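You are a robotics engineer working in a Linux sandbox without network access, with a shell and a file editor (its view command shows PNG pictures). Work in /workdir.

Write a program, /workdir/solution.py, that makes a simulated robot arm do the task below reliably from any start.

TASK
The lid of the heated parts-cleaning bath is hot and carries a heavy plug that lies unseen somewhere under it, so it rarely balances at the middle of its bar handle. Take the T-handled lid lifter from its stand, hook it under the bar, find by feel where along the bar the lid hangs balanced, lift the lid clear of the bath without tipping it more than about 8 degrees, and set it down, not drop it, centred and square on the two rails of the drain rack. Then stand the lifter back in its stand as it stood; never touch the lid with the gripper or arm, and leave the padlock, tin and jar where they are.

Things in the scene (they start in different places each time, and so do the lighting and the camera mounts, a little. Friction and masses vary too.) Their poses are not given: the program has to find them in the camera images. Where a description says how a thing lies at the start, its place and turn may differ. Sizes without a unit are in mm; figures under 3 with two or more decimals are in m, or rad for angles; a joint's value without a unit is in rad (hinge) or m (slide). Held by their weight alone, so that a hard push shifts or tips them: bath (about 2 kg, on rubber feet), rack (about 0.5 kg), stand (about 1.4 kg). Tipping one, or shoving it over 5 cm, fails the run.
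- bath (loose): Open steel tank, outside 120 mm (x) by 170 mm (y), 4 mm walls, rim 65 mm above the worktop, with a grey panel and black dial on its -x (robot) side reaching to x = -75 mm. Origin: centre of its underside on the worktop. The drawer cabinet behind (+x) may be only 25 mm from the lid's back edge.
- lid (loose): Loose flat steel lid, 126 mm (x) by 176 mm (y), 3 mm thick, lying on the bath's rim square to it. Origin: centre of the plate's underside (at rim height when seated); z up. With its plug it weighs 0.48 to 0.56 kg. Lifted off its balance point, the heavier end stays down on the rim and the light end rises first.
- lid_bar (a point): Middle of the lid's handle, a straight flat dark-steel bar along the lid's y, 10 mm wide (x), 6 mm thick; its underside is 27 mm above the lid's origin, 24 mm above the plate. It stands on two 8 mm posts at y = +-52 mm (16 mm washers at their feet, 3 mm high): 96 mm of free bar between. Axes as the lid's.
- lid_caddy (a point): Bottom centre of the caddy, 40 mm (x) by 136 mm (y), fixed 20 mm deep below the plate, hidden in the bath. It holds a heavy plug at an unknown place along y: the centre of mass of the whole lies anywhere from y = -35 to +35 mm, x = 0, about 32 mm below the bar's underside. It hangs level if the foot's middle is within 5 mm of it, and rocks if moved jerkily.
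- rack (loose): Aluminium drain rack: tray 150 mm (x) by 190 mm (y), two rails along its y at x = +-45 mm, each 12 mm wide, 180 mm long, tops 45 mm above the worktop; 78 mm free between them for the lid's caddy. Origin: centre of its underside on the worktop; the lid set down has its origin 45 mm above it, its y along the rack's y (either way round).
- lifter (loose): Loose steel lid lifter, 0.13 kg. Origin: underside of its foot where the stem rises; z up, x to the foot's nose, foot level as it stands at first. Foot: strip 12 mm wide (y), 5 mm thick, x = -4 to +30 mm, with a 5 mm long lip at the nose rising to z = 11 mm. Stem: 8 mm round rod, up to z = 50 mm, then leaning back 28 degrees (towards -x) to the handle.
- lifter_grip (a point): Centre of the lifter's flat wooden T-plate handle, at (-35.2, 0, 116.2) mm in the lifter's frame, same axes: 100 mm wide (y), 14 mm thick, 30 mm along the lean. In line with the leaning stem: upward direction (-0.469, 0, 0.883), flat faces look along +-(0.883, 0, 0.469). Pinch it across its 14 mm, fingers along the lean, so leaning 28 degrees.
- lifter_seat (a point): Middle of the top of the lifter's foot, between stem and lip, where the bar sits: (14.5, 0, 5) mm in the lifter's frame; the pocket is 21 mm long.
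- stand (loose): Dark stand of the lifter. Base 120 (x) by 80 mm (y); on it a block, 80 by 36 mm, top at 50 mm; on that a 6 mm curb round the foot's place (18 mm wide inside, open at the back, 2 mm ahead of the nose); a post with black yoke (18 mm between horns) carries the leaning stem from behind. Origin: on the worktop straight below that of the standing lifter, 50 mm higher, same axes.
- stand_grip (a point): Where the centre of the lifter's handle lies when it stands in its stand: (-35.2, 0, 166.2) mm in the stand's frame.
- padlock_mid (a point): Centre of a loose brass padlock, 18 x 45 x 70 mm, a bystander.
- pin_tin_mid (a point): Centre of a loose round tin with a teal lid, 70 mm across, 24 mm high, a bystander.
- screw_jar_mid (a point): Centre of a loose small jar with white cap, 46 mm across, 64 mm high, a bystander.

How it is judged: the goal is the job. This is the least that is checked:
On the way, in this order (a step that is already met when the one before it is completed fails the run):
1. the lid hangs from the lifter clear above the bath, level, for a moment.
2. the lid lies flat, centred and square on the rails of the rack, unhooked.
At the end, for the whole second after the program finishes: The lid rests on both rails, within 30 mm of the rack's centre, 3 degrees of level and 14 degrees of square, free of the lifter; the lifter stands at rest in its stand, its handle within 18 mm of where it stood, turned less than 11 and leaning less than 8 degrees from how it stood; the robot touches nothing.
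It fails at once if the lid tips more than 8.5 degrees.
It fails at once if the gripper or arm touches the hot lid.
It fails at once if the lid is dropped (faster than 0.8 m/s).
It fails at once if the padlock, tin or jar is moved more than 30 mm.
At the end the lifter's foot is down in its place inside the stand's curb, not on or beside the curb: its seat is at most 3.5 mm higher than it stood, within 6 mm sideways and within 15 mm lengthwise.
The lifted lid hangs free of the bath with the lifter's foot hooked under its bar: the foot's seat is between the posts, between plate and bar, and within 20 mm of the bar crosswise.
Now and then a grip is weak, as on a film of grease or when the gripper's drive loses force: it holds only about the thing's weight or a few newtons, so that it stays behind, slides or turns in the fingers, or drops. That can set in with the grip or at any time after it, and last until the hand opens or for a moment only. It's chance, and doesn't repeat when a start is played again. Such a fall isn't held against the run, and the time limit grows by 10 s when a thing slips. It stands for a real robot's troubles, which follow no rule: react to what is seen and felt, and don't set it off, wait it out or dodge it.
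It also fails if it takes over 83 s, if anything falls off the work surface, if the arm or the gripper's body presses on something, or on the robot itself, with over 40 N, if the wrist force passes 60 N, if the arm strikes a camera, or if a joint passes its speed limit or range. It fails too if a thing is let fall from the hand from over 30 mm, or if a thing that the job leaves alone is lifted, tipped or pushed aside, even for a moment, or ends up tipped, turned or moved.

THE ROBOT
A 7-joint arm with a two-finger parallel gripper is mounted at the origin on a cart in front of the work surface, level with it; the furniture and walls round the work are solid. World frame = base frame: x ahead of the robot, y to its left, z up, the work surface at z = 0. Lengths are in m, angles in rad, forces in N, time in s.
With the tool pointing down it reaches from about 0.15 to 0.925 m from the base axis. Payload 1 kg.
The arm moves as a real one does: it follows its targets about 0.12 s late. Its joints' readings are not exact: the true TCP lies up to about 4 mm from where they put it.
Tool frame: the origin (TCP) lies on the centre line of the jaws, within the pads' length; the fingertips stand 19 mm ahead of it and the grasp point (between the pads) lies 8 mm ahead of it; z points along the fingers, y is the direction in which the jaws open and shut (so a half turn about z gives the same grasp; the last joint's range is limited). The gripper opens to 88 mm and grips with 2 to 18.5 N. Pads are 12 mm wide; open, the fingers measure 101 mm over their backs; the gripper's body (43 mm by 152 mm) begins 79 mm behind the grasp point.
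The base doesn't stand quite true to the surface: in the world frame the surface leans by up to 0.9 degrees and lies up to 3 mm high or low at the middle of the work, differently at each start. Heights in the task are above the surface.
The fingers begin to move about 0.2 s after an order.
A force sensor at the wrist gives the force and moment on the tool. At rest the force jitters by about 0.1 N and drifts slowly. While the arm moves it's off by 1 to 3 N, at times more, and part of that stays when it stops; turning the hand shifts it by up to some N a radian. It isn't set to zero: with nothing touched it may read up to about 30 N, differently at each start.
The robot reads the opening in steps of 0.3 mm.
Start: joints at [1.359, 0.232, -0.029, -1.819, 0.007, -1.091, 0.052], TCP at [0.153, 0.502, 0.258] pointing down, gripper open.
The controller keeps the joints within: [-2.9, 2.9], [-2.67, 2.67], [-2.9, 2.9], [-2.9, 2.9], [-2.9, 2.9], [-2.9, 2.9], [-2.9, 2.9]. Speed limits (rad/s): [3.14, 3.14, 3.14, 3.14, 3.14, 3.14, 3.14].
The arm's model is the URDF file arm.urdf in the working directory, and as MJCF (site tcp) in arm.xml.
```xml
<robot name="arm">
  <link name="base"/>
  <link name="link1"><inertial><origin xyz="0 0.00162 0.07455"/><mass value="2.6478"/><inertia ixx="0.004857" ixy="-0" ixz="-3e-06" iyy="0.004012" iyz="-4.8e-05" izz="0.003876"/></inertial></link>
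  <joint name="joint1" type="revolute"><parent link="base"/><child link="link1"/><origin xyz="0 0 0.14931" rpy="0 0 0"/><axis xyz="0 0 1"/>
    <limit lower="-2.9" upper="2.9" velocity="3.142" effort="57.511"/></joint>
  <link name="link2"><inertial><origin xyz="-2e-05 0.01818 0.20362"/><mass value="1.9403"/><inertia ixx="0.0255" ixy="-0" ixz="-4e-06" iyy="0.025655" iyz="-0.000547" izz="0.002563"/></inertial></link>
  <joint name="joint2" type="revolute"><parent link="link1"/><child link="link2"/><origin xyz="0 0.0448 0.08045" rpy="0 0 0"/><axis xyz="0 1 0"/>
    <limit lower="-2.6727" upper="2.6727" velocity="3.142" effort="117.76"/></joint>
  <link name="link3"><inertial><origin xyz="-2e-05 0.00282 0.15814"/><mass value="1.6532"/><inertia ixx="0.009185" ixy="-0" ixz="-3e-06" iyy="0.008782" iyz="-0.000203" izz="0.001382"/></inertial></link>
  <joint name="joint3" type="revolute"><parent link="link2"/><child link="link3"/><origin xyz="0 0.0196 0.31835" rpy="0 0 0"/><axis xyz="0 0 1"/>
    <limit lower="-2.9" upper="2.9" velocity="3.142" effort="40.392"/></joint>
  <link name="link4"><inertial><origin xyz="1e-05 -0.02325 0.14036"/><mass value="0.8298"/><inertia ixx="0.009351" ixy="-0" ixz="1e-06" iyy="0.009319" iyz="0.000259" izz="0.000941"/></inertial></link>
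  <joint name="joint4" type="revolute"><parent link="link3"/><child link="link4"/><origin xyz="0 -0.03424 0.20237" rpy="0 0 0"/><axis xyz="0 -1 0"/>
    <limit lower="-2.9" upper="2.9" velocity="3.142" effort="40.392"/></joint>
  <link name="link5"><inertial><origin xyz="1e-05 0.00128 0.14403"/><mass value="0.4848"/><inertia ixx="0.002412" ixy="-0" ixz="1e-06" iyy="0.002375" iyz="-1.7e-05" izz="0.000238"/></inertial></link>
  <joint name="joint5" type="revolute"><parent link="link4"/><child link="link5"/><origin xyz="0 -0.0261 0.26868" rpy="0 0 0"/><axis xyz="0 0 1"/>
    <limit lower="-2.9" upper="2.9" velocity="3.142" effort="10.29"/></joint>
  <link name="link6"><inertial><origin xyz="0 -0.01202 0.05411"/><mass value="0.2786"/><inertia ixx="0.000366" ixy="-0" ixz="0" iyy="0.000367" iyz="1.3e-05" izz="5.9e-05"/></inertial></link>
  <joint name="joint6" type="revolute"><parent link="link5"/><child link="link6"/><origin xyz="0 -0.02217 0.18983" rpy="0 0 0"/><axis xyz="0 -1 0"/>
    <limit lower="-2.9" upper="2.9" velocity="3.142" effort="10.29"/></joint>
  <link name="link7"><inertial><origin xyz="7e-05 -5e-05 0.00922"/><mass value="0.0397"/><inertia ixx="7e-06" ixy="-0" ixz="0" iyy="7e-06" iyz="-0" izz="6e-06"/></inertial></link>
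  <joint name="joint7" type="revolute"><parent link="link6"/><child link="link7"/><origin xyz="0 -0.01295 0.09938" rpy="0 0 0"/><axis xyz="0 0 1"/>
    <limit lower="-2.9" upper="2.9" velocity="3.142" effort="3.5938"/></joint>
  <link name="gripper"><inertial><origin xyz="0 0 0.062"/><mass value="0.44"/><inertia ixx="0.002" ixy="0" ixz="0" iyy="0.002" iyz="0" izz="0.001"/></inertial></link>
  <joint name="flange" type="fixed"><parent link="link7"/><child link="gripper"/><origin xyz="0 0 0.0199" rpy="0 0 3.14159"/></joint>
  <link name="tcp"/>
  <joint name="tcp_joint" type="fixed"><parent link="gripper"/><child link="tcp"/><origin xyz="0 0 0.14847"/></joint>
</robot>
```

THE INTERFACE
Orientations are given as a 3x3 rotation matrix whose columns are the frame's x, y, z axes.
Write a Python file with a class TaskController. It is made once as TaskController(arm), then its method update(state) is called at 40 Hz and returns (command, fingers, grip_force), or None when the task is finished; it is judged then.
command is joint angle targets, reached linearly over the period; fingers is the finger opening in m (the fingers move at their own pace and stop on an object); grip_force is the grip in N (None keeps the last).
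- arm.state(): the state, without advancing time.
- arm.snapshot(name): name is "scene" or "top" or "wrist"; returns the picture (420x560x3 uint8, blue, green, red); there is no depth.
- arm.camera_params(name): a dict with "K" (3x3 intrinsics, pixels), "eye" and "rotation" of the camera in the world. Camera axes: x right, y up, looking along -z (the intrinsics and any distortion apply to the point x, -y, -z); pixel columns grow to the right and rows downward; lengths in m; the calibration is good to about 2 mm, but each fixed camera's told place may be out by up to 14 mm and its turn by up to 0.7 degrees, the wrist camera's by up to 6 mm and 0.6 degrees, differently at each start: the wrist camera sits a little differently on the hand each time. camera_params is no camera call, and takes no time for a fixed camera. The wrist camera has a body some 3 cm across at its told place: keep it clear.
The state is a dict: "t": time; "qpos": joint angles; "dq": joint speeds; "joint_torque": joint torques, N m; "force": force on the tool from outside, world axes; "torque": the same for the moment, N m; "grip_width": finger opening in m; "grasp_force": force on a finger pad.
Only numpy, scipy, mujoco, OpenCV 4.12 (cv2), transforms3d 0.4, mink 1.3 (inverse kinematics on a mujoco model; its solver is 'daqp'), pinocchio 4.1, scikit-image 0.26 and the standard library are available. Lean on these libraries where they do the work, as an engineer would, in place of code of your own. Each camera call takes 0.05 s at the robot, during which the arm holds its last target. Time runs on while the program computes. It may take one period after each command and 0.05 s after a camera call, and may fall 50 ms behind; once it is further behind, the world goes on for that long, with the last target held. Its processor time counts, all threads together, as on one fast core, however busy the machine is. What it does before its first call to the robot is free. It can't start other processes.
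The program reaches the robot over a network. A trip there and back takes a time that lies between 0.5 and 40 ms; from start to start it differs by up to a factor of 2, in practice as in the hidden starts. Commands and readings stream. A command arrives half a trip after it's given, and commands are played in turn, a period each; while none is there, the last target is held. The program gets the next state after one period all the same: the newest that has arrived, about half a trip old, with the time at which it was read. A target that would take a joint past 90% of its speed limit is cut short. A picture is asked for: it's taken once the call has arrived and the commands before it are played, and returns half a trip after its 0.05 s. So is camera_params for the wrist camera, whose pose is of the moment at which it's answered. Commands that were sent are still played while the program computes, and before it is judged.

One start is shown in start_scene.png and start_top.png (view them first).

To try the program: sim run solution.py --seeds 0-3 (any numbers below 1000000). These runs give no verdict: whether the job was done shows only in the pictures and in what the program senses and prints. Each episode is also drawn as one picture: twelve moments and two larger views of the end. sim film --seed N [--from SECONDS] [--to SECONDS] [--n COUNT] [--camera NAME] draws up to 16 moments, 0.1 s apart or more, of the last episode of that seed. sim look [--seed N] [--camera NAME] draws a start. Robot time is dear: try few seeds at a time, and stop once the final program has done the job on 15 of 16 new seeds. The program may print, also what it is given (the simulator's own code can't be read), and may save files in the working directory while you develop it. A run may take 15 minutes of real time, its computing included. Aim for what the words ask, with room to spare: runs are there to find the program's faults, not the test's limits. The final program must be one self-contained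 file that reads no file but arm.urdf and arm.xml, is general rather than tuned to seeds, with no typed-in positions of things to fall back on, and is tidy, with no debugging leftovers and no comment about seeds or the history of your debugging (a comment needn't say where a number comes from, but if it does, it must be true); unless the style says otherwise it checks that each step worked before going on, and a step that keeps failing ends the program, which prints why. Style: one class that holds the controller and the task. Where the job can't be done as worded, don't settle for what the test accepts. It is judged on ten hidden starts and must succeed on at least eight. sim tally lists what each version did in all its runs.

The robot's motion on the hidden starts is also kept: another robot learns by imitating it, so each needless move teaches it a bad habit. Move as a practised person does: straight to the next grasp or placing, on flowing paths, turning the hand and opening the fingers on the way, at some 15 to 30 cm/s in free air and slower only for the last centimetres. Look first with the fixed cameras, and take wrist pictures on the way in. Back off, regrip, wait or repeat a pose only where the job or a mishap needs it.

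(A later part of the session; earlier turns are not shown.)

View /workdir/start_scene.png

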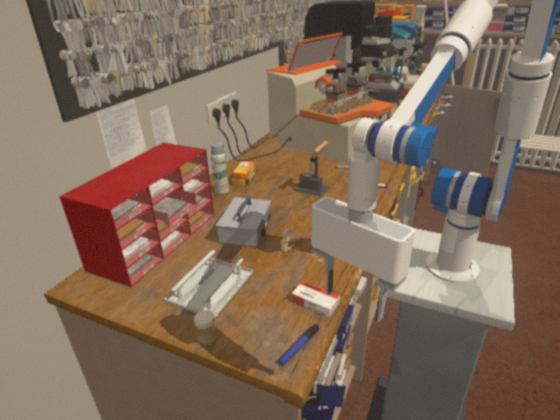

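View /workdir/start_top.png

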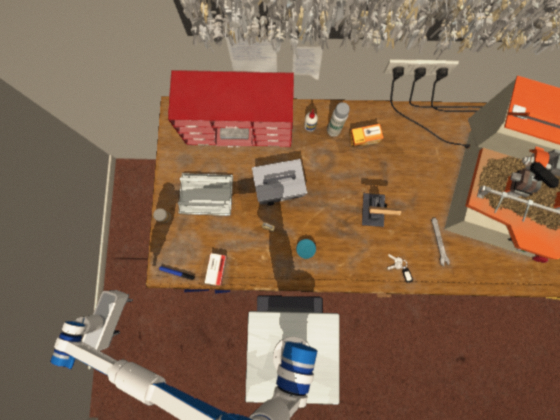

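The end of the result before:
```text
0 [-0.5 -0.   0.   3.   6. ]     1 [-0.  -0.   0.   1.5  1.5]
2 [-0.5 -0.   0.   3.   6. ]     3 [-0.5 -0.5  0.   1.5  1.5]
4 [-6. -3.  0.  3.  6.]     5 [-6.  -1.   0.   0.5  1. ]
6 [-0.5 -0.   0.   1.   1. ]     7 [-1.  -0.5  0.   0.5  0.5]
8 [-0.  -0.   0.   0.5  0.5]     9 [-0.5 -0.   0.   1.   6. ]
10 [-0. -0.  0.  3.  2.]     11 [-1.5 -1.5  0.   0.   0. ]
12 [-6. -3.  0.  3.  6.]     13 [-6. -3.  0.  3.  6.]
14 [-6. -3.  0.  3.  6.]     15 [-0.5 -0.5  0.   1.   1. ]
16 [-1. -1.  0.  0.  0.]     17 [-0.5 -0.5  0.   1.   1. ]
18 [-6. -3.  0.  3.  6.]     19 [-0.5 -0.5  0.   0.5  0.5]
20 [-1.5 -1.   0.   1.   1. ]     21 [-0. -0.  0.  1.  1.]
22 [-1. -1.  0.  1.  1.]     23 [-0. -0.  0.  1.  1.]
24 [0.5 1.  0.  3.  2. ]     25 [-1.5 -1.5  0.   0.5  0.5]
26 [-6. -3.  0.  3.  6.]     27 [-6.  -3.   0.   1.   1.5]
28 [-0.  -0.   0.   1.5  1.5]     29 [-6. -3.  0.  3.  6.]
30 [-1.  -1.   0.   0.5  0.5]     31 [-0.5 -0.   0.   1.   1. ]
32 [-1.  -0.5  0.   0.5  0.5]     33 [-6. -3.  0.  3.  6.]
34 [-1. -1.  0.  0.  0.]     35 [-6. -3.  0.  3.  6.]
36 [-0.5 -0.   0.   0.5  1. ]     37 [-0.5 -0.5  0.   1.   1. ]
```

```bash
cd /workdir; (cat solution.py; echo FAULT=None; cat devtail.py; cat <<'E'
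LEVEL=np.radians(2.3)
_B2=TaskController
class TaskController(_B2):
    def __init__(s,a): super().__init__(a);s.along=-0.0158;s.n=0
    def update(s,st):
        g=s.script;names=[]
        while g is not None and hasattr(g,'gi_code'): names.append(g.gi_code.co_name);g=g.gi_yieldfrom
        if 'carry_to_rack' in names:
            s.n+=1
            if s.n%13==0:
                s.state=st;v=s.picture();pr=v.camera@inv(s.mount)@inv(s.hold)@s.carried
                T,q=s.fit(v,pr,LID_OVER_STEEL,(.004,.004,.004,.1,.05,.05),s.blockers(v),6)
                s.note('carry tilt',offset(upright(T),T)[3:].round(3)*57.3+1e-3,q)
        return super().update(st)
E
) > dev2.py; sim run dev2.py --seeds 30; python -c "
import pickle
for n in pickle.load(open('data/last.pkl','rb'))['notes']:
    if any(k in n for k in('carry','probe','hang','placed','stood')): print(n)"
```

```text
seed 30: ran (28.85 s, 0.43 s of it while the program computed)
  peaks (forces smoothed over 0.04 s; joint_speed as a share of its limit): {'wrist_N': 7.26, 'joint_speed': 0.4}
  printed:
    Done: the lid is on the rack and the lifter in its stand.
seed 30 drawn, picture: /workdir/pics/film_64_30.png
1 run
14.6 probe -0.0158 [-0.20 -0.04 4.93] [-0.4 -0.3 3.9 -0.5 0.4 -0.0]
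16.1 hang [-0.3 -0.4 51.5 -0.7 0.6 -0.1]
16.5 carry tilt [-1.03 0.40 0.00] 1
16.9 carry tilt [-0.92 0.29 0.00] 1
17.2 carry tilt [-2.29 0.63 0.00] 0.974
17.6 carry tilt [-2.86 0.46 0.00] 0.9725
18.0 carry tilt [-3.78 0.06 0.00] 0.9177
18.4 carry tilt [-4.24 -0.40 0.00] 0.8408
18.8 carry tilt [-5.73 -0.92 -0.06] 0.8882
19.2 carry tilt [-6.19 -1.66 -0.11] 0.8994
19.6 carry tilt [-5.04 0.17 0.00] 0.9062
19.9 carry tilt [-0.69 1.03 0.00] 0.8726
20.3 carry tilt [-1.49 0.57 0.00] 0.8766
20.7 carry tilt [-0.51 -0.06 0.00] 0.8562
21.1 placed [-0.2 1.1 -0.5 -0.5 -0.1 1.5]
26.1 stood [0.5 -0.6 0.3 -0.0 -0.1 -0.0]
```

```bash
cd /workdir; sed -i 's/s.n%13==0/False/; s/-0.0158/-0.0167/' dev2.py; sim run dev2.py --seeds 30; cp data/last.pkl data/m30.pkl; python -c "
import pickle
for n in pickle.load(open('data/last.pkl','rb'))['notes']:
    if any(k in n for k in('carry','probe','hang','placed','stood')): print(n)"; sim film --seed 30 --from 16.1 --to 19.9 --n 16 --camera wrist
```

```text
seed 30: ran (28.07 s, 0.36 s of it while the program computed)
  peaks (forces smoothed over 0.04 s; joint_speed as a share of its limit): {'wrist_N': 7.39, 'joint_speed': 0.4}
  printed:
    Done: the lid is on the rack and the lifter in its stand.
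seed 30 drawn, picture: /workdir/pics/film_65_30.png
1 run
14.6 probe -0.0167 [-0.13 -0.09 4.97] [-0.7 0.1 3.9 -0.5 0.5 0.0]
16.0 hang [-0.4 -0.5 51.5 -0.9 0.6 -0.1]
20.2 placed [0.6 0.4 -0.4 -0.5 -0.2 0.1]
25.4 stood [0.7 -0.7 0.1 -0.0 -0.1 -0.0]
picture: /workdir/pics/part_0_30.png
```

```bash
cd /workdir && cp solution.py sol_notes.py && wc solution.py && cat -n solution.py | sed -n 1,420p
```

View /workdir/pics/part_0_30.png

```text
  855  5179 44199 solution.py
     1	"""Move the hot lid from the bath to the drain rack with the lid lifter.
     2	
     3	The top camera finds bath, rack and stand roughly. The wrist camera, calibrated on
     4	the finger pads, refines them by fitting box outlines to edges in its pictures.
     5	The balance point is found by raising the bar a few millimetres and weighing it.
     6	Poses are 4x4 matrices; lengths are in m, angles in rad, forces in N.
     7	"""
     8	import itertools
     9	from collections import deque, namedtuple
    10	
    11	import cv2
    12	import mink
    13	import mujoco
    14	import numpy as np
    15	from numpy.linalg import inv, norm
    16	from scipy.ndimage import maximum_filter1d
    17	
    18	
    19	def pose(place=(0, 0, 0), turn=(0, 0, 0)):
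    20	    """Pose from a position and a rotation vector."""
    21	    matrix = np.eye(4)
    22	    matrix[:3, :3] = cv2.Rodrigues(np.asarray(turn, float))[0]
    23	    matrix[:3, 3] = place
    24	    return matrix
    25	
    26	
    27	def offset(a, b):
    28	    """Position and rotation vector of pose b in the frame of pose a."""
    29	    relative = inv(a) @ b
    30	    return np.r_[relative[:3, 3], cv2.Rodrigues(relative[:3, :3])[0].ravel()]
    31	
    32	
    33	def upright(frame):
    34	    """The same place and heading, without any lean."""
    35	    return pose(frame[:3, 3], (0, 0, np.arctan2(frame[1, 0], frame[0, 0])))
    36	
    37	
    38	def at_height(frame, height):
    39	    return pose((0, 0, height - frame[2, 3])) @ frame
    40	
    41	
    42	def transform(frame, points):
    43	    return np.asarray(points) @ frame[:3, :3].T + frame[:3, 3]
    44	
    45	
    46	def project(intrinsics, points):
    47	    return points[..., :2] / points[..., 2:] * intrinsics[0, 0] + intrinsics[:2, 2]
    48	
    49	
    50	# A box's tint weighs blue, green and red so that the box is brighter than what lies
    51	# round it. A box without tint only hides other things; a backdrop is too like what
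    52	# lies in front of it for that to show an outline.
    53	Box = namedtuple('Box', 'frame half tint rounding', defaults=(None, 0.0))
    54	View = namedtuple('View', 'image intrinsics camera')
    55	Move = namedtuple('Move', 'start duration ramp shift turn bow')
    56	ANY_COLOUR, ANY_HUE, BACKDROP = 'colour', 'hue', 'backdrop'
    57	
    58	PERIOD = 0.025
    59	LAG = 0.15
    60	EXPOSURE = 0.05
    61	WRIST_LENGTH = 0.268
    62	OPEN, AJAR, EMPTY = 0.088, 0.05, 0.006
    63	GRIP_FORCE, FORCE_LIMIT = 18.5, 35.0
    64	
    65	# The lifter. HOLD is the tool's pose in its frame, with the wrist camera on its left.
    66	LEAN = np.radians(28)
    67	HANDLE = pose((-0.0352, 0, 0.1162), (0, -LEAN, 0))
    68	HOLD = HANDLE @ np.array([[0, 1, 0, 0], [1, 0, 0, 0], [0, 0, -1, 0.004], [0, 0, 0, 1.0]])
    69	SEAT = np.array([0.0145, 0, 0.005])
    70	FOOT_BEARING = 0.005    # half the width on which the foot bears
    71	HANDLE_THICKNESS = 0.014
    72	FOOT_ENDS = [(x * 0.001, 0.005) for x in range(-5, 1)] + [(x * 0.001, 0.011) for x in range(25, 31)]
    73	IN_STAND = pose((0, 0, 0.05))
    74	CURB_HEIGHT = 0.006
    75	OVER_CURB = pose((-0.0015, 0, 0.011))
    76	CURB_SEARCH = [(0, 0), (0, 0.004), (0, -0.004), (-0.003, 0), (0, 0.008), (0, -0.008)]
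    77	
    78	# The lid, in its own frame.
    79	RIM_HEIGHT, RAIL_HEIGHT = 0.065, 0.045
    80	RIM_HALF_LENGTH = 0.085
    81	BAR_HEIGHT = 0.027
    82	MASS_DEPTH = 0.032
    83	CENTRES = np.linspace(-0.035, 0.035, 71)[:, None]
    84	WEIGHTS = np.linspace(0.48, 0.56, 21) * 9.81
    85	LEVEL = np.radians(1.3)
    86	HOOK_DROP = 0.0125      # seat below the bar when the foot is midway between plate and bar
    87	HOOK_BACK = 0.032       # seat short of the bar when the nose is clear of it
    88	HOOK_DEPTH = 0.0025     # seat past the bar, which keeps the bar well off the lip
    89	TRIAL_LIFT = 0.0045
    90	CARRY_LIFT = 0.048
    91	
    92	LIFTER = [Box(HANDLE, (0.007, 0.05, 0.015), ANY_HUE, 0.003),
    93	          Box(HANDLE @ pose((0, 0, -0.047)), (0.004, 0.004, 0.028)),
    94	          Box(pose((0, 0, 0.025)), (0.004, 0.004, 0.025)),
    95	          Box(pose((0.013, 0, 0.005)), (0.017, 0.006, 0.005))]
    96	STAND = [Box(pose((-0.0065, 0, 0.003)), (0.06, 0.04, 0.003), (0.7, 0, -0.7), 0.001),
    97	         Box(pose((0, 0, 0.028)), (0.04, 0.018, 0.028)),
    98	         Box(pose((-0.03, 0, 0.09)), (0.012, 0.016, 0.05))]
    99	LOADED_STAND = STAND + [LIFTER[0]._replace(frame=IN_STAND @ HANDLE)]
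   100	HIDDEN_HANDLE = [LOADED_STAND[-1]._replace(tint=None)]
   101	BARE_HANDLE = [LIFTER[0]._replace(frame=np.eye(4))]
   102	LID = [Box(pose((0, 0, 0.003)), (0.063, 0.088, 0), (1, 0, 0)),
   103	       Box(pose((0, 0, 0.03)), (0.005, 0.056, 0.003), (-1, 0, 0), 0.001),
   104	       *(Box(pose((0, y, 0.015)), (0.006, 0.006, 0.012)) for y in (-0.052, 0.052))]
   105	LID_OVER_STEEL = [LID[0]._replace(tint=ANY_COLOUR)] + LID[1:]
   106	RIM = Box(np.eye(4), (0.06, 0.085, 0), BACKDROP)
   107	RACK = [Box(pose((0, 0, 0.004)), (0.075, 0.095, 0.004), (1, 0, 0)),
   108	        *(Box(pose((x, 0, 0.042)), (0.006, 0.09, 0.003)) for x in (-0.045, 0.045))]
   109	OPEN_PADS = [Box(pose((0, y, -0.0063)), (0.006, 0.0014, 0.0243), (0, -0.5, -0.5), 0.001)
   110	             for y in (-0.0455, 0.0455)]
   111	
   112	# How far a thing may lie from where it is expected, along and about its own axes.
   113	FAR = (0.015, 0.015, 0.005, 0.01, 0.01, 0.06)
   114	NEAR = (0.004, 0.004, 0.004, 0.012, 0.012, 0.03)
   115	LYING = (0.003, 0.003, 0.002, 0.002, 0.002, 0.02)
   116	HANGING = (0.004, 0.004, 0.004, 0.06, 0.03, 0.03)
   117	ASKEW = (0.01, 0.01, 0.004, 0.03, 0.01, 0.1)
   118	GRIPPED = (0.001, 0.003, 0.005, 0.005, 0.003, 0.01)
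   119	PINCHED = (0.001, 0.001, 0.002, 0.02, 0.003, 0.01)
   120	
   121	# Seen from above, a thing is a set of level patches that stand out from their surround:
   122	# (colour feature, height, centre along x, half size, half size of the surround, weight).
   123	PATCHES = {
   124	    'lid': [('pale', 0.068, 0, (0.063, 0.088), (0.075, 0.1), 1),
   125	            ('wood', 0.068, 0, (0.063, 0.088), (0.1, 0.125), -1),
   126	            ('light', 0.095, 0, (0.005, 0.05), (0.025, 0.05), -1)],
   127	    'rack': [('pale', 0.005, 0, (0.075, 0.095), (0.087, 0.107), 1),
   128	             ('wood', 0.005, 0, (0.075, 0.095), (0.105, 0.125), -1)],
   129	    'stand': [('grey', 0.008, -0.0065, (0.06, 0.04), (0.075, 0.055), 1),
   130	              ('dark', 0.03, -0.0065, (0.05, 0.03), (0.075, 0.055), 1),
   131	              ('wood', 0.008, -0.0065, (0.06, 0.04), (0.09, 0.07), -1),
   132	              ('light', 0.175, -0.037, (0.008, 0.05), (0.025, 0.05), 1)]}
   133	WORK_MIDDLE, WORK_HALF = (0.55, 0), (0.25, 0.53)      # the part of the worktop searched
   134	PLAN_CORNER, PLAN_SIZE, PLAN_CELL = np.array([0.25, -0.65]), (155, 325), 0.004
   135	
   136	
   137	class TaskController:
   138	    """The task is a generator that yields once per control period."""
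   139	
   140	    def __init__(self, arm):
   141	        self.arm = arm
   142	        self.model = mujoco.MjModel.from_xml_path('arm.xml')
   143	        self.data = mujoco.MjData(self.model)
   144	        self.joints = mink.Configuration(self.model)
   145	        self.reach_task = mink.FrameTask('tcp', 'site', 1.0, 0.3, lm_damping=1e-3)
   146	        self.posture_task = mink.PostureTask(self.model, [0, 0, 0.01, 0, 0, 0, 0], gain=0.3)
   147	        self.limits = [mink.ConfigurationLimit(self.model, min_distance_from_limits=0.05),
   148	                       mink.VelocityLimit(self.model, {f'joint{i}': 1.2 for i in range(1, 8)})]
   149	        self.state = self.goal = None
   150	        self.clock = 0.0
   151	        self.moves = []
   152	        self.forces = deque(maxlen=40)
   153	        self.fingers = OPEN
   154	        self.mount = self.intrinsics = None         # the wrist camera on the hand
   155	        self.rough = {}                             # poses from the top camera
   156	        self.stand = self.home = self.lifter = None  # home: the lifter as it first stood
   157	        self.lid = self.raised_lid = None           # the lid at rest, and as last tried
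   158	        self.rim = []                               # the bath's rim, once seen from close by
   159	        self.holding = self.lid_on_rack = False
   160	        self.hold = HOLD                            # the tool in the lifter's frame
   161	        self.handle = None                          # as last seen, in the tool's frame
   162	        self.carried = None                         # the hanging lid in the lifter's frame
   163	        self.along = 0.0                            # where along the bar to lift
   164	        self.belief = np.ones((len(CENTRES), len(WEIGHTS)))
   165	        self.script = self.run()
   166	
   167	    def update(self, state):
   168	        self.state = state
   169	        self.forces.append(state['force'])
   170	        if self.goal is None:
   171	            self.joints.update(state['qpos'])
   172	            self.goal = self.tool()
   173	        if self.holding and state['grip_width'] < EMPTY:
   174	            self.script = self.recover_lifter()
   175	        try:
   176	            if norm(state['force'] - self.forces[0]) > FORCE_LIMIT:
   177	                raise RuntimeError('the hand ran into something')
   178	            next(self.script)
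   179	        except StopIteration:
   180	            return None
   181	        except RuntimeError as reason:
   182	            print(f'Stopped at {state["t"]:.1f} s: {reason}.')
   183	            return None
   184	        return self.next_command(), self.fingers, GRIP_FORCE
   185	
   186	    def note(self, *what):
   187	        pass
   188	
   189	    # ------------------------------------------------------------------ the task
   190	
   191	    def run(self):
   192	        self.survey()
   193	        yield from self.approach_stand()
   194	        yield from self.work()
   195	
   196	    def work(self):
   197	        """Each round takes the lifter and stands it back; only a mishap needs a second one."""
   198	        for _ in range(4):
   199	            if (yield from self.take_lifter()) and not self.lid_on_rack:
   200	                yield from self.move_lid()
   201	                yield from self.return_to_stand()
   202	            yield from self.stand_lifter()
   203	            if self.lid_on_rack and (yield from self.withdraw()):
   204	                print('Done: the lid is on the rack and the lifter in its stand.')
   205	                return
   206	        raise RuntimeError('four rounds with the lifter did not finish the job')
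   207	
   208	    def recover_lifter(self):
   209	        """The fingers have closed on nothing: carry on if the lifter dropped into its stand."""
   210	        print('The lifter slipped out of the fingers.')
   211	        self.holding, self.fingers = False, AJAR
   212	        self.halt()
   213	        if norm(offset(self.home @ HOLD, self.goal)[:3]) > 0.13:
   214	            raise RuntimeError('the lifter fell away from its stand, where it cannot be gripped')
   215	        if not ((yield from self.withdraw()) and self.lid_on_rack):
   216	            yield from self.work()
   217	
   218	    def move_lid(self):
   219	        if not (yield from self.approach_lid()):
   220	            return
   221	        if (yield from self.balance_lid()) and (yield from self.lift_lid()):
   222	            yield from self.carry_to_rack()
   223	        yield from self.unhook()
   224	
   225	    def survey(self):
   226	        """Find the things with the top camera and calibrate the wrist camera."""
   227	        top = self.view_from(self.arm.snapshot('top'), self.arm.camera_params('top'))
   228	        self.calibrate(self.view_from(self.arm.snapshot('wrist'), self.arm.camera_params('wrist')))
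   229	        features = self.colour_features(top.image)
   230	        lid = self.search(top, features, 'lid') @ pose((0, 0, RIM_HEIGHT))
   231	        rack = self.search(top, features, 'rack', taken=lid)
   232	        flat = (0.005, 0.005, 1e-4, 1e-4, 1e-4, 0.06)
   233	        self.rough = {'lid': self.fit(top, lid, LID[:1], flat, reach=3)[0],
   234	                      'rack': self.fit(top, rack, RACK, flat, reach=3)[0],
   235	                      'stand': self.search(top, features, 'stand')}
   236	        self.note('survey', *self.rough.values())
   237	
   238	    def approach_stand(self):
   239	        above = self.rough['stand'] @ IN_STAND @ HOLD @ pose((0, 0, -0.12))
   240	        self.move(above, 0.29, ramp=0.9, bow=self.arc(above))
   241	        yield from self.wait(0.45)
   242	        self.stand = self.locate('stand', self.picture(), self.rough['stand'], LOADED_STAND, FAR, 36)
   243	        self.fingers = AJAR
   244	        self.move(self.stand @ IN_STAND @ HOLD @ pose((0, 0, -0.014)), 0.17, ramp=0.6)
   245	        yield from self.wait(0.05)
   246	        view = self.picture()
   247	        base = self.locate('stand', view, upright(self.stand), STAND + HIDDEN_HANDLE, FAR, 20)
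   248	        self.stand = self.locate('lifter', view, base, LOADED_STAND, NEAR, 4)
   249	        self.home = self.lifter = self.stand @ IN_STAND
   250	        self.lid = pose((self.stand - self.rough['stand'])[:3, 3] * (1, 1, 0)) @ self.rough['lid']
   251	
   252	    def take_lifter(self):
   253	        """Pinch the handle and draw the foot out of the curb. True if the lifter came along."""
   254	        self.hold = HOLD
   255	        self.move(self.lifter @ HOLD, 0.1, ramp=0.3)
   256	        yield from self.wait(0.1)
   257	        self.fingers = 0.0
   258	        for _ in self.pause(1.0):
   259	            yield
   260	            if self.gripping():
   261	                break
   262	        yield from self.pause(0.1)
   263	        if abs(self.state['grip_width'] - HANDLE_THICKNESS) > 0.004:
   264	            raise RuntimeError('the fingers did not close on the handle')
   265	        self.holding = True
   266	        self.handle = self.fit(self.picture()._replace(camera=self.mount), inv(HOLD) @ HANDLE,
   267	                               BARE_HANDLE, GRIPPED, self.hand(np.eye(4)), 8)[0]
   268	        self.note('gripped', offset(inv(HOLD) @ HANDLE, self.handle))
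   269	        if not self.gripping():
   270	            print('The grip is weak.')
   271	            return False
   272	        self.move(self.lifter @ OVER_CURB @ HOLD, 0.05, ramp=0.22)
   273	        yield from self.wait(-0.05)
   274	        self.look_past_lifter()
   275	        return self.grip_is_sound()
   276	
   277	    def approach_lid(self):
   278	        """Bring the foot down in front of the bar and slide it under. False if the grip gave."""
   279	        self.move(self.home @ pose((0.008, 0, 0.1)) @ self.hold, 0.2, ramp=0.45)
   280	        yield from self.wait(0.5)
   281	        self.move(self.seat_at(-HOOK_BACK - 0.01, self.along, 0.04), 0.28, ramp=0.8, bow=(0, 0, 0.025))
   282	        yield from self.wait(0.3)
   283	        self.lid = self.see_lid(self.lid, FAR, 30)
   284	        if not self.grip_is_sound():
   285	            return False
   286	        self.move(self.seat_at(-HOOK_BACK, self.along, -HOOK_DROP), 0.1, ramp=0.5)
   287	        yield from self.wait(0.1)
   288	        self.lid = self.see_lid(self.lid, NEAR, 6)
   289	        self.rim = self.rim or [RIM._replace(frame=self.lid)]
   290	        if not self.grip_is_sound():
   291	            return False
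   292	        self.move(self.seat_at(HOOK_DEPTH, self.along, -HOOK_DROP), 0.07, ramp=0.35)
   293	        return True
   294	
   295	    def balance_lid(self):
   296	        """Try the lid's weight, shifting towards the heavy end, until it hangs level."""
   297	        for _ in range(6):
   298	            yield from self.wait(-0.1)
   299	            if not self.grip_is_sound():
   300	                return False
   301	            load = yield from self.try_weight()
   302	            if load is None:
   303	                print('The lid did not come up with the lifter.')
   304	                return False
   305	            ahead, aside, rise, tilt, pitch, turn = offset(self.lid, self.raised_lid)
   306	            self.note('probe', self.along, load, offset(self.lid, self.raised_lid))
   307	            if not self.grip_is_sound():
   308	                return False
   309	            on_lip = abs(pitch) > 2 * LEVEL
   310	            off_rim = rise - RIM_HALF_LENGTH * abs(tilt) > 0.001 and load[2] > WEIGHTS[0] - 0.4
   311	            if abs(tilt) < LEVEL and off_rim and not on_lip:
   312	                return True
   313	            below = -0.008 if on_lip else -0.005
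   314	            self.move(pose((0, 0, below - rise)) @ self.goal, 0.03, ramp=0.3)
   315	            yield from self.wait(0.05)
   316	            # The lid creeps a little with each try, and settles under where its bar was.
   317	            self.lid = self.lid @ pose((ahead + BAR_HEIGHT * pitch, aside - BAR_HEIGHT * tilt, 0),
   318	                                       (0, 0, turn))
   319	            if not on_lip:
   320	                self.along = self.estimate_balance_point(load, tilt)
   321	            self.move(self.seat_at(HOOK_DEPTH, self.along, below), 0.05, ramp=0.3)
   322	        raise RuntimeError('six tries found no balance point')
   323	
   324	    def try_weight(self):
   325	        """Raise the bar a little. Returns the load on the foot (lid's axes), or None."""
   326	        tare = yield from self.weigh()
   327	        at_bar = self.seat_at(HOOK_DEPTH, self.along, 0)
   328	        self.move(pose((0, 0, 0.007)) @ at_bar, 0.017, ramp=0.15)
   329	        touch = yield from self.feel(
   330	            lambda: tare[2] - self.state['force'][2] > 1.5 or not self.gripping())
   331	        if touch is None or not self.gripping():
   332	            self.look_past_lifter()
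   333	            return None
   334	        # A late touch shows, more exactly than the camera can, that the handle has slid.
   335	        self.shift_in_hand(pose((0, 0, -((touch - at_bar)[2, 3] - 0.0005) / np.cos(LEAN))))
   336	        self.note('touch', (touch - at_bar)[2, 3])
   337	        goal = at_height(self.goal, touch[2, 3] + TRIAL_LIFT)
   338	        bar = (0, self.along, BAR_HEIGHT)
   339	        for _ in range(2):
   340	            self.move(goal, 0.02, ramp=0.25)
   341	            yield from self.wait(-LAG)
   342	            load = self.lid[:3, :3].T @ (tare - (yield from self.weigh()))
   343	            self.raised_lid = self.see_lid(self.lid @ pose((0, 0, 0.003)), HANGING, 8)
   344	            rise = transform(inv(self.lid) @ self.raised_lid, bar)[2] - BAR_HEIGHT
   345	            self.note('rise', rise)
   346	            if rise > 0.002:
   347	                return load if load[2] > 2.0 else None
   348	            goal = pose((0, 0, 0.0035 - max(rise, 0))) @ self.goal
   349	        return None
   350	
   351	    def estimate_balance_point(self, load, tilt):
   352	        """Update the belief in the lid's weight and centre of mass after a try that tilted it.
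   353	
   354	        The lid then bears on the rim at its heavy end and on that edge of the foot, and
   355	        the moments about the rim balance. The camera tells which end rose.
   356	        """
   357	        side, tilt = -np.sign(tilt), abs(tilt)
   358	        span = RIM_HALF_LENGTH - side * self.along - FOOT_BEARING
   359	        moment = load[2] * (span - BAR_HEIGHT * tilt) + side * load[1] * (BAR_HEIGHT + span * tilt)
   360	        lever = RIM_HALF_LENGTH - side * CENTRES + (MASS_DEPTH - BAR_HEIGHT) * tilt
   361	        self.belief *= 1e-3 + np.exp(-0.5 * ((WEIGHTS * lever - moment) / (0.18 * span)) ** 2)
   362	        self.belief *= 1e-6 + (side * (CENTRES - self.along) > 0.8 * FOOT_BEARING)
   363	        return float((self.belief * CENTRES).sum() / self.belief.sum())
   364	
   365	    def lift_lid(self):
   366	        """Lift the lid clear of the bath. False if it is back on the bath."""
   367	        self.carried = self.hold @ inv(self.tool()) @ self.raised_lid
   368	        self.move(pose((0, 0, CARRY_LIFT)) @ self.goal, 0.07, ramp=0.55)
   369	        if (yield from self.feel(self.unloading())) is not None:
   370	            print('The lid slipped back onto the bath.')
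   371	            yield from self.pause(LAG)
   372	            self.look_past_lifter()
   373	            return False
   374	        view = self.look_past_lifter()
   375	        lid = self.locate('lid', view, self.tool() @ inv(self.hold) @ self.carried, LID_OVER_STEEL, HANGING, 3)
   376	        change = offset(self.lid, lid)
   377	        self.note('hang', change)
   378	        self.carried = self.hold @ inv(self.tool()) @ lid
   379	        if norm(change[3:5]) > 3 * LEVEL or change[2] < CARRY_LIFT - 0.012:
   380	            print('The lid does not hang well.')
   381	            yield from self.set_down(pose((self.lid - lid)[:3, 3]) @ self.goal)
   382	            return False
   383	        return True
   384	
   385	    def carry_to_rack(self):
   386	        rails = self.corrected_rack() @ pose((0, 0, RAIL_HEIGHT))
   387	        landed = upright(rails) @ inv(upright(self.goal @ inv(self.hold) @ self.carried)) @ self.goal
   388	        self.move(at_height(landed, self.goal[2, 3]), 0.2, ramp=1.1, bow=(-0.015, 0, 0))
   389	        yield from self.wait(0.55)
   390	        yield from self.set_down(landed)
   391	        miss = offset(rails, self.lid)
   392	        self.note('placed', miss)
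   393	        if norm(miss[:2]) > 0.015 or abs(miss[2]) > 0.012:
   394	            raise RuntimeError('the lid does not lie centred on the rails')
   395	        self.lid_on_rack = True
   396	
   397	    def corrected_rack(self):
   398	        """The rack's pose, less the top camera's error as seen at the bath and at the stand."""
   399	        lid, stand, rack = (self.rough[name][:3, 3] for name in ('lid', 'stand', 'rack'))
   400	        share = np.clip((rack - lid)[:2] @ (stand - lid)[:2] / norm((stand - lid)[:2]) ** 2, 0, 1)
   401	        error = (1 - share) * (self.lid[:3, 3] - lid) + share * (self.stand[:3, 3] - stand)
   402	        return pose(error) @ self.rough['rack']
   403	
   404	    def set_down(self, landed):
   405	        """Lower the lid until its weight is off the foot, and see where it lies."""
   406	        unloaded = self.unloading()
   407	        self.move(pose((0, 0, 0.008)) @ landed, 0.1, ramp=0.6)
   408	        touch = yield from self.feel(unloaded, left=0.2)
   409	        if touch is None:
   410	            self.move(pose((0, 0, -0.014)) @ landed, 0.02, ramp=0.15)
   411	            touch = yield from self.feel(unloaded)
   412	        if touch is None:
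   413	            raise RuntimeError('the lid did not come to rest')
   414	        self.note('land', (touch - landed)[2, 3])
   415	        self.move(at_height(self.goal, touch[2, 3] - 0.008), 0.04, ramp=0.15)
   416	        yield from self.wait(-0.05)
   417	        view = self.look_past_lifter()
   418	        flat = upright(touch @ inv(self.hold) @ self.carried) @ inv(upright(self.lid)) @ self.lid
   419	        self.lid = self.locate('lid', view, flat, LID_OVER_STEEL, LYING, 4)
   420
```

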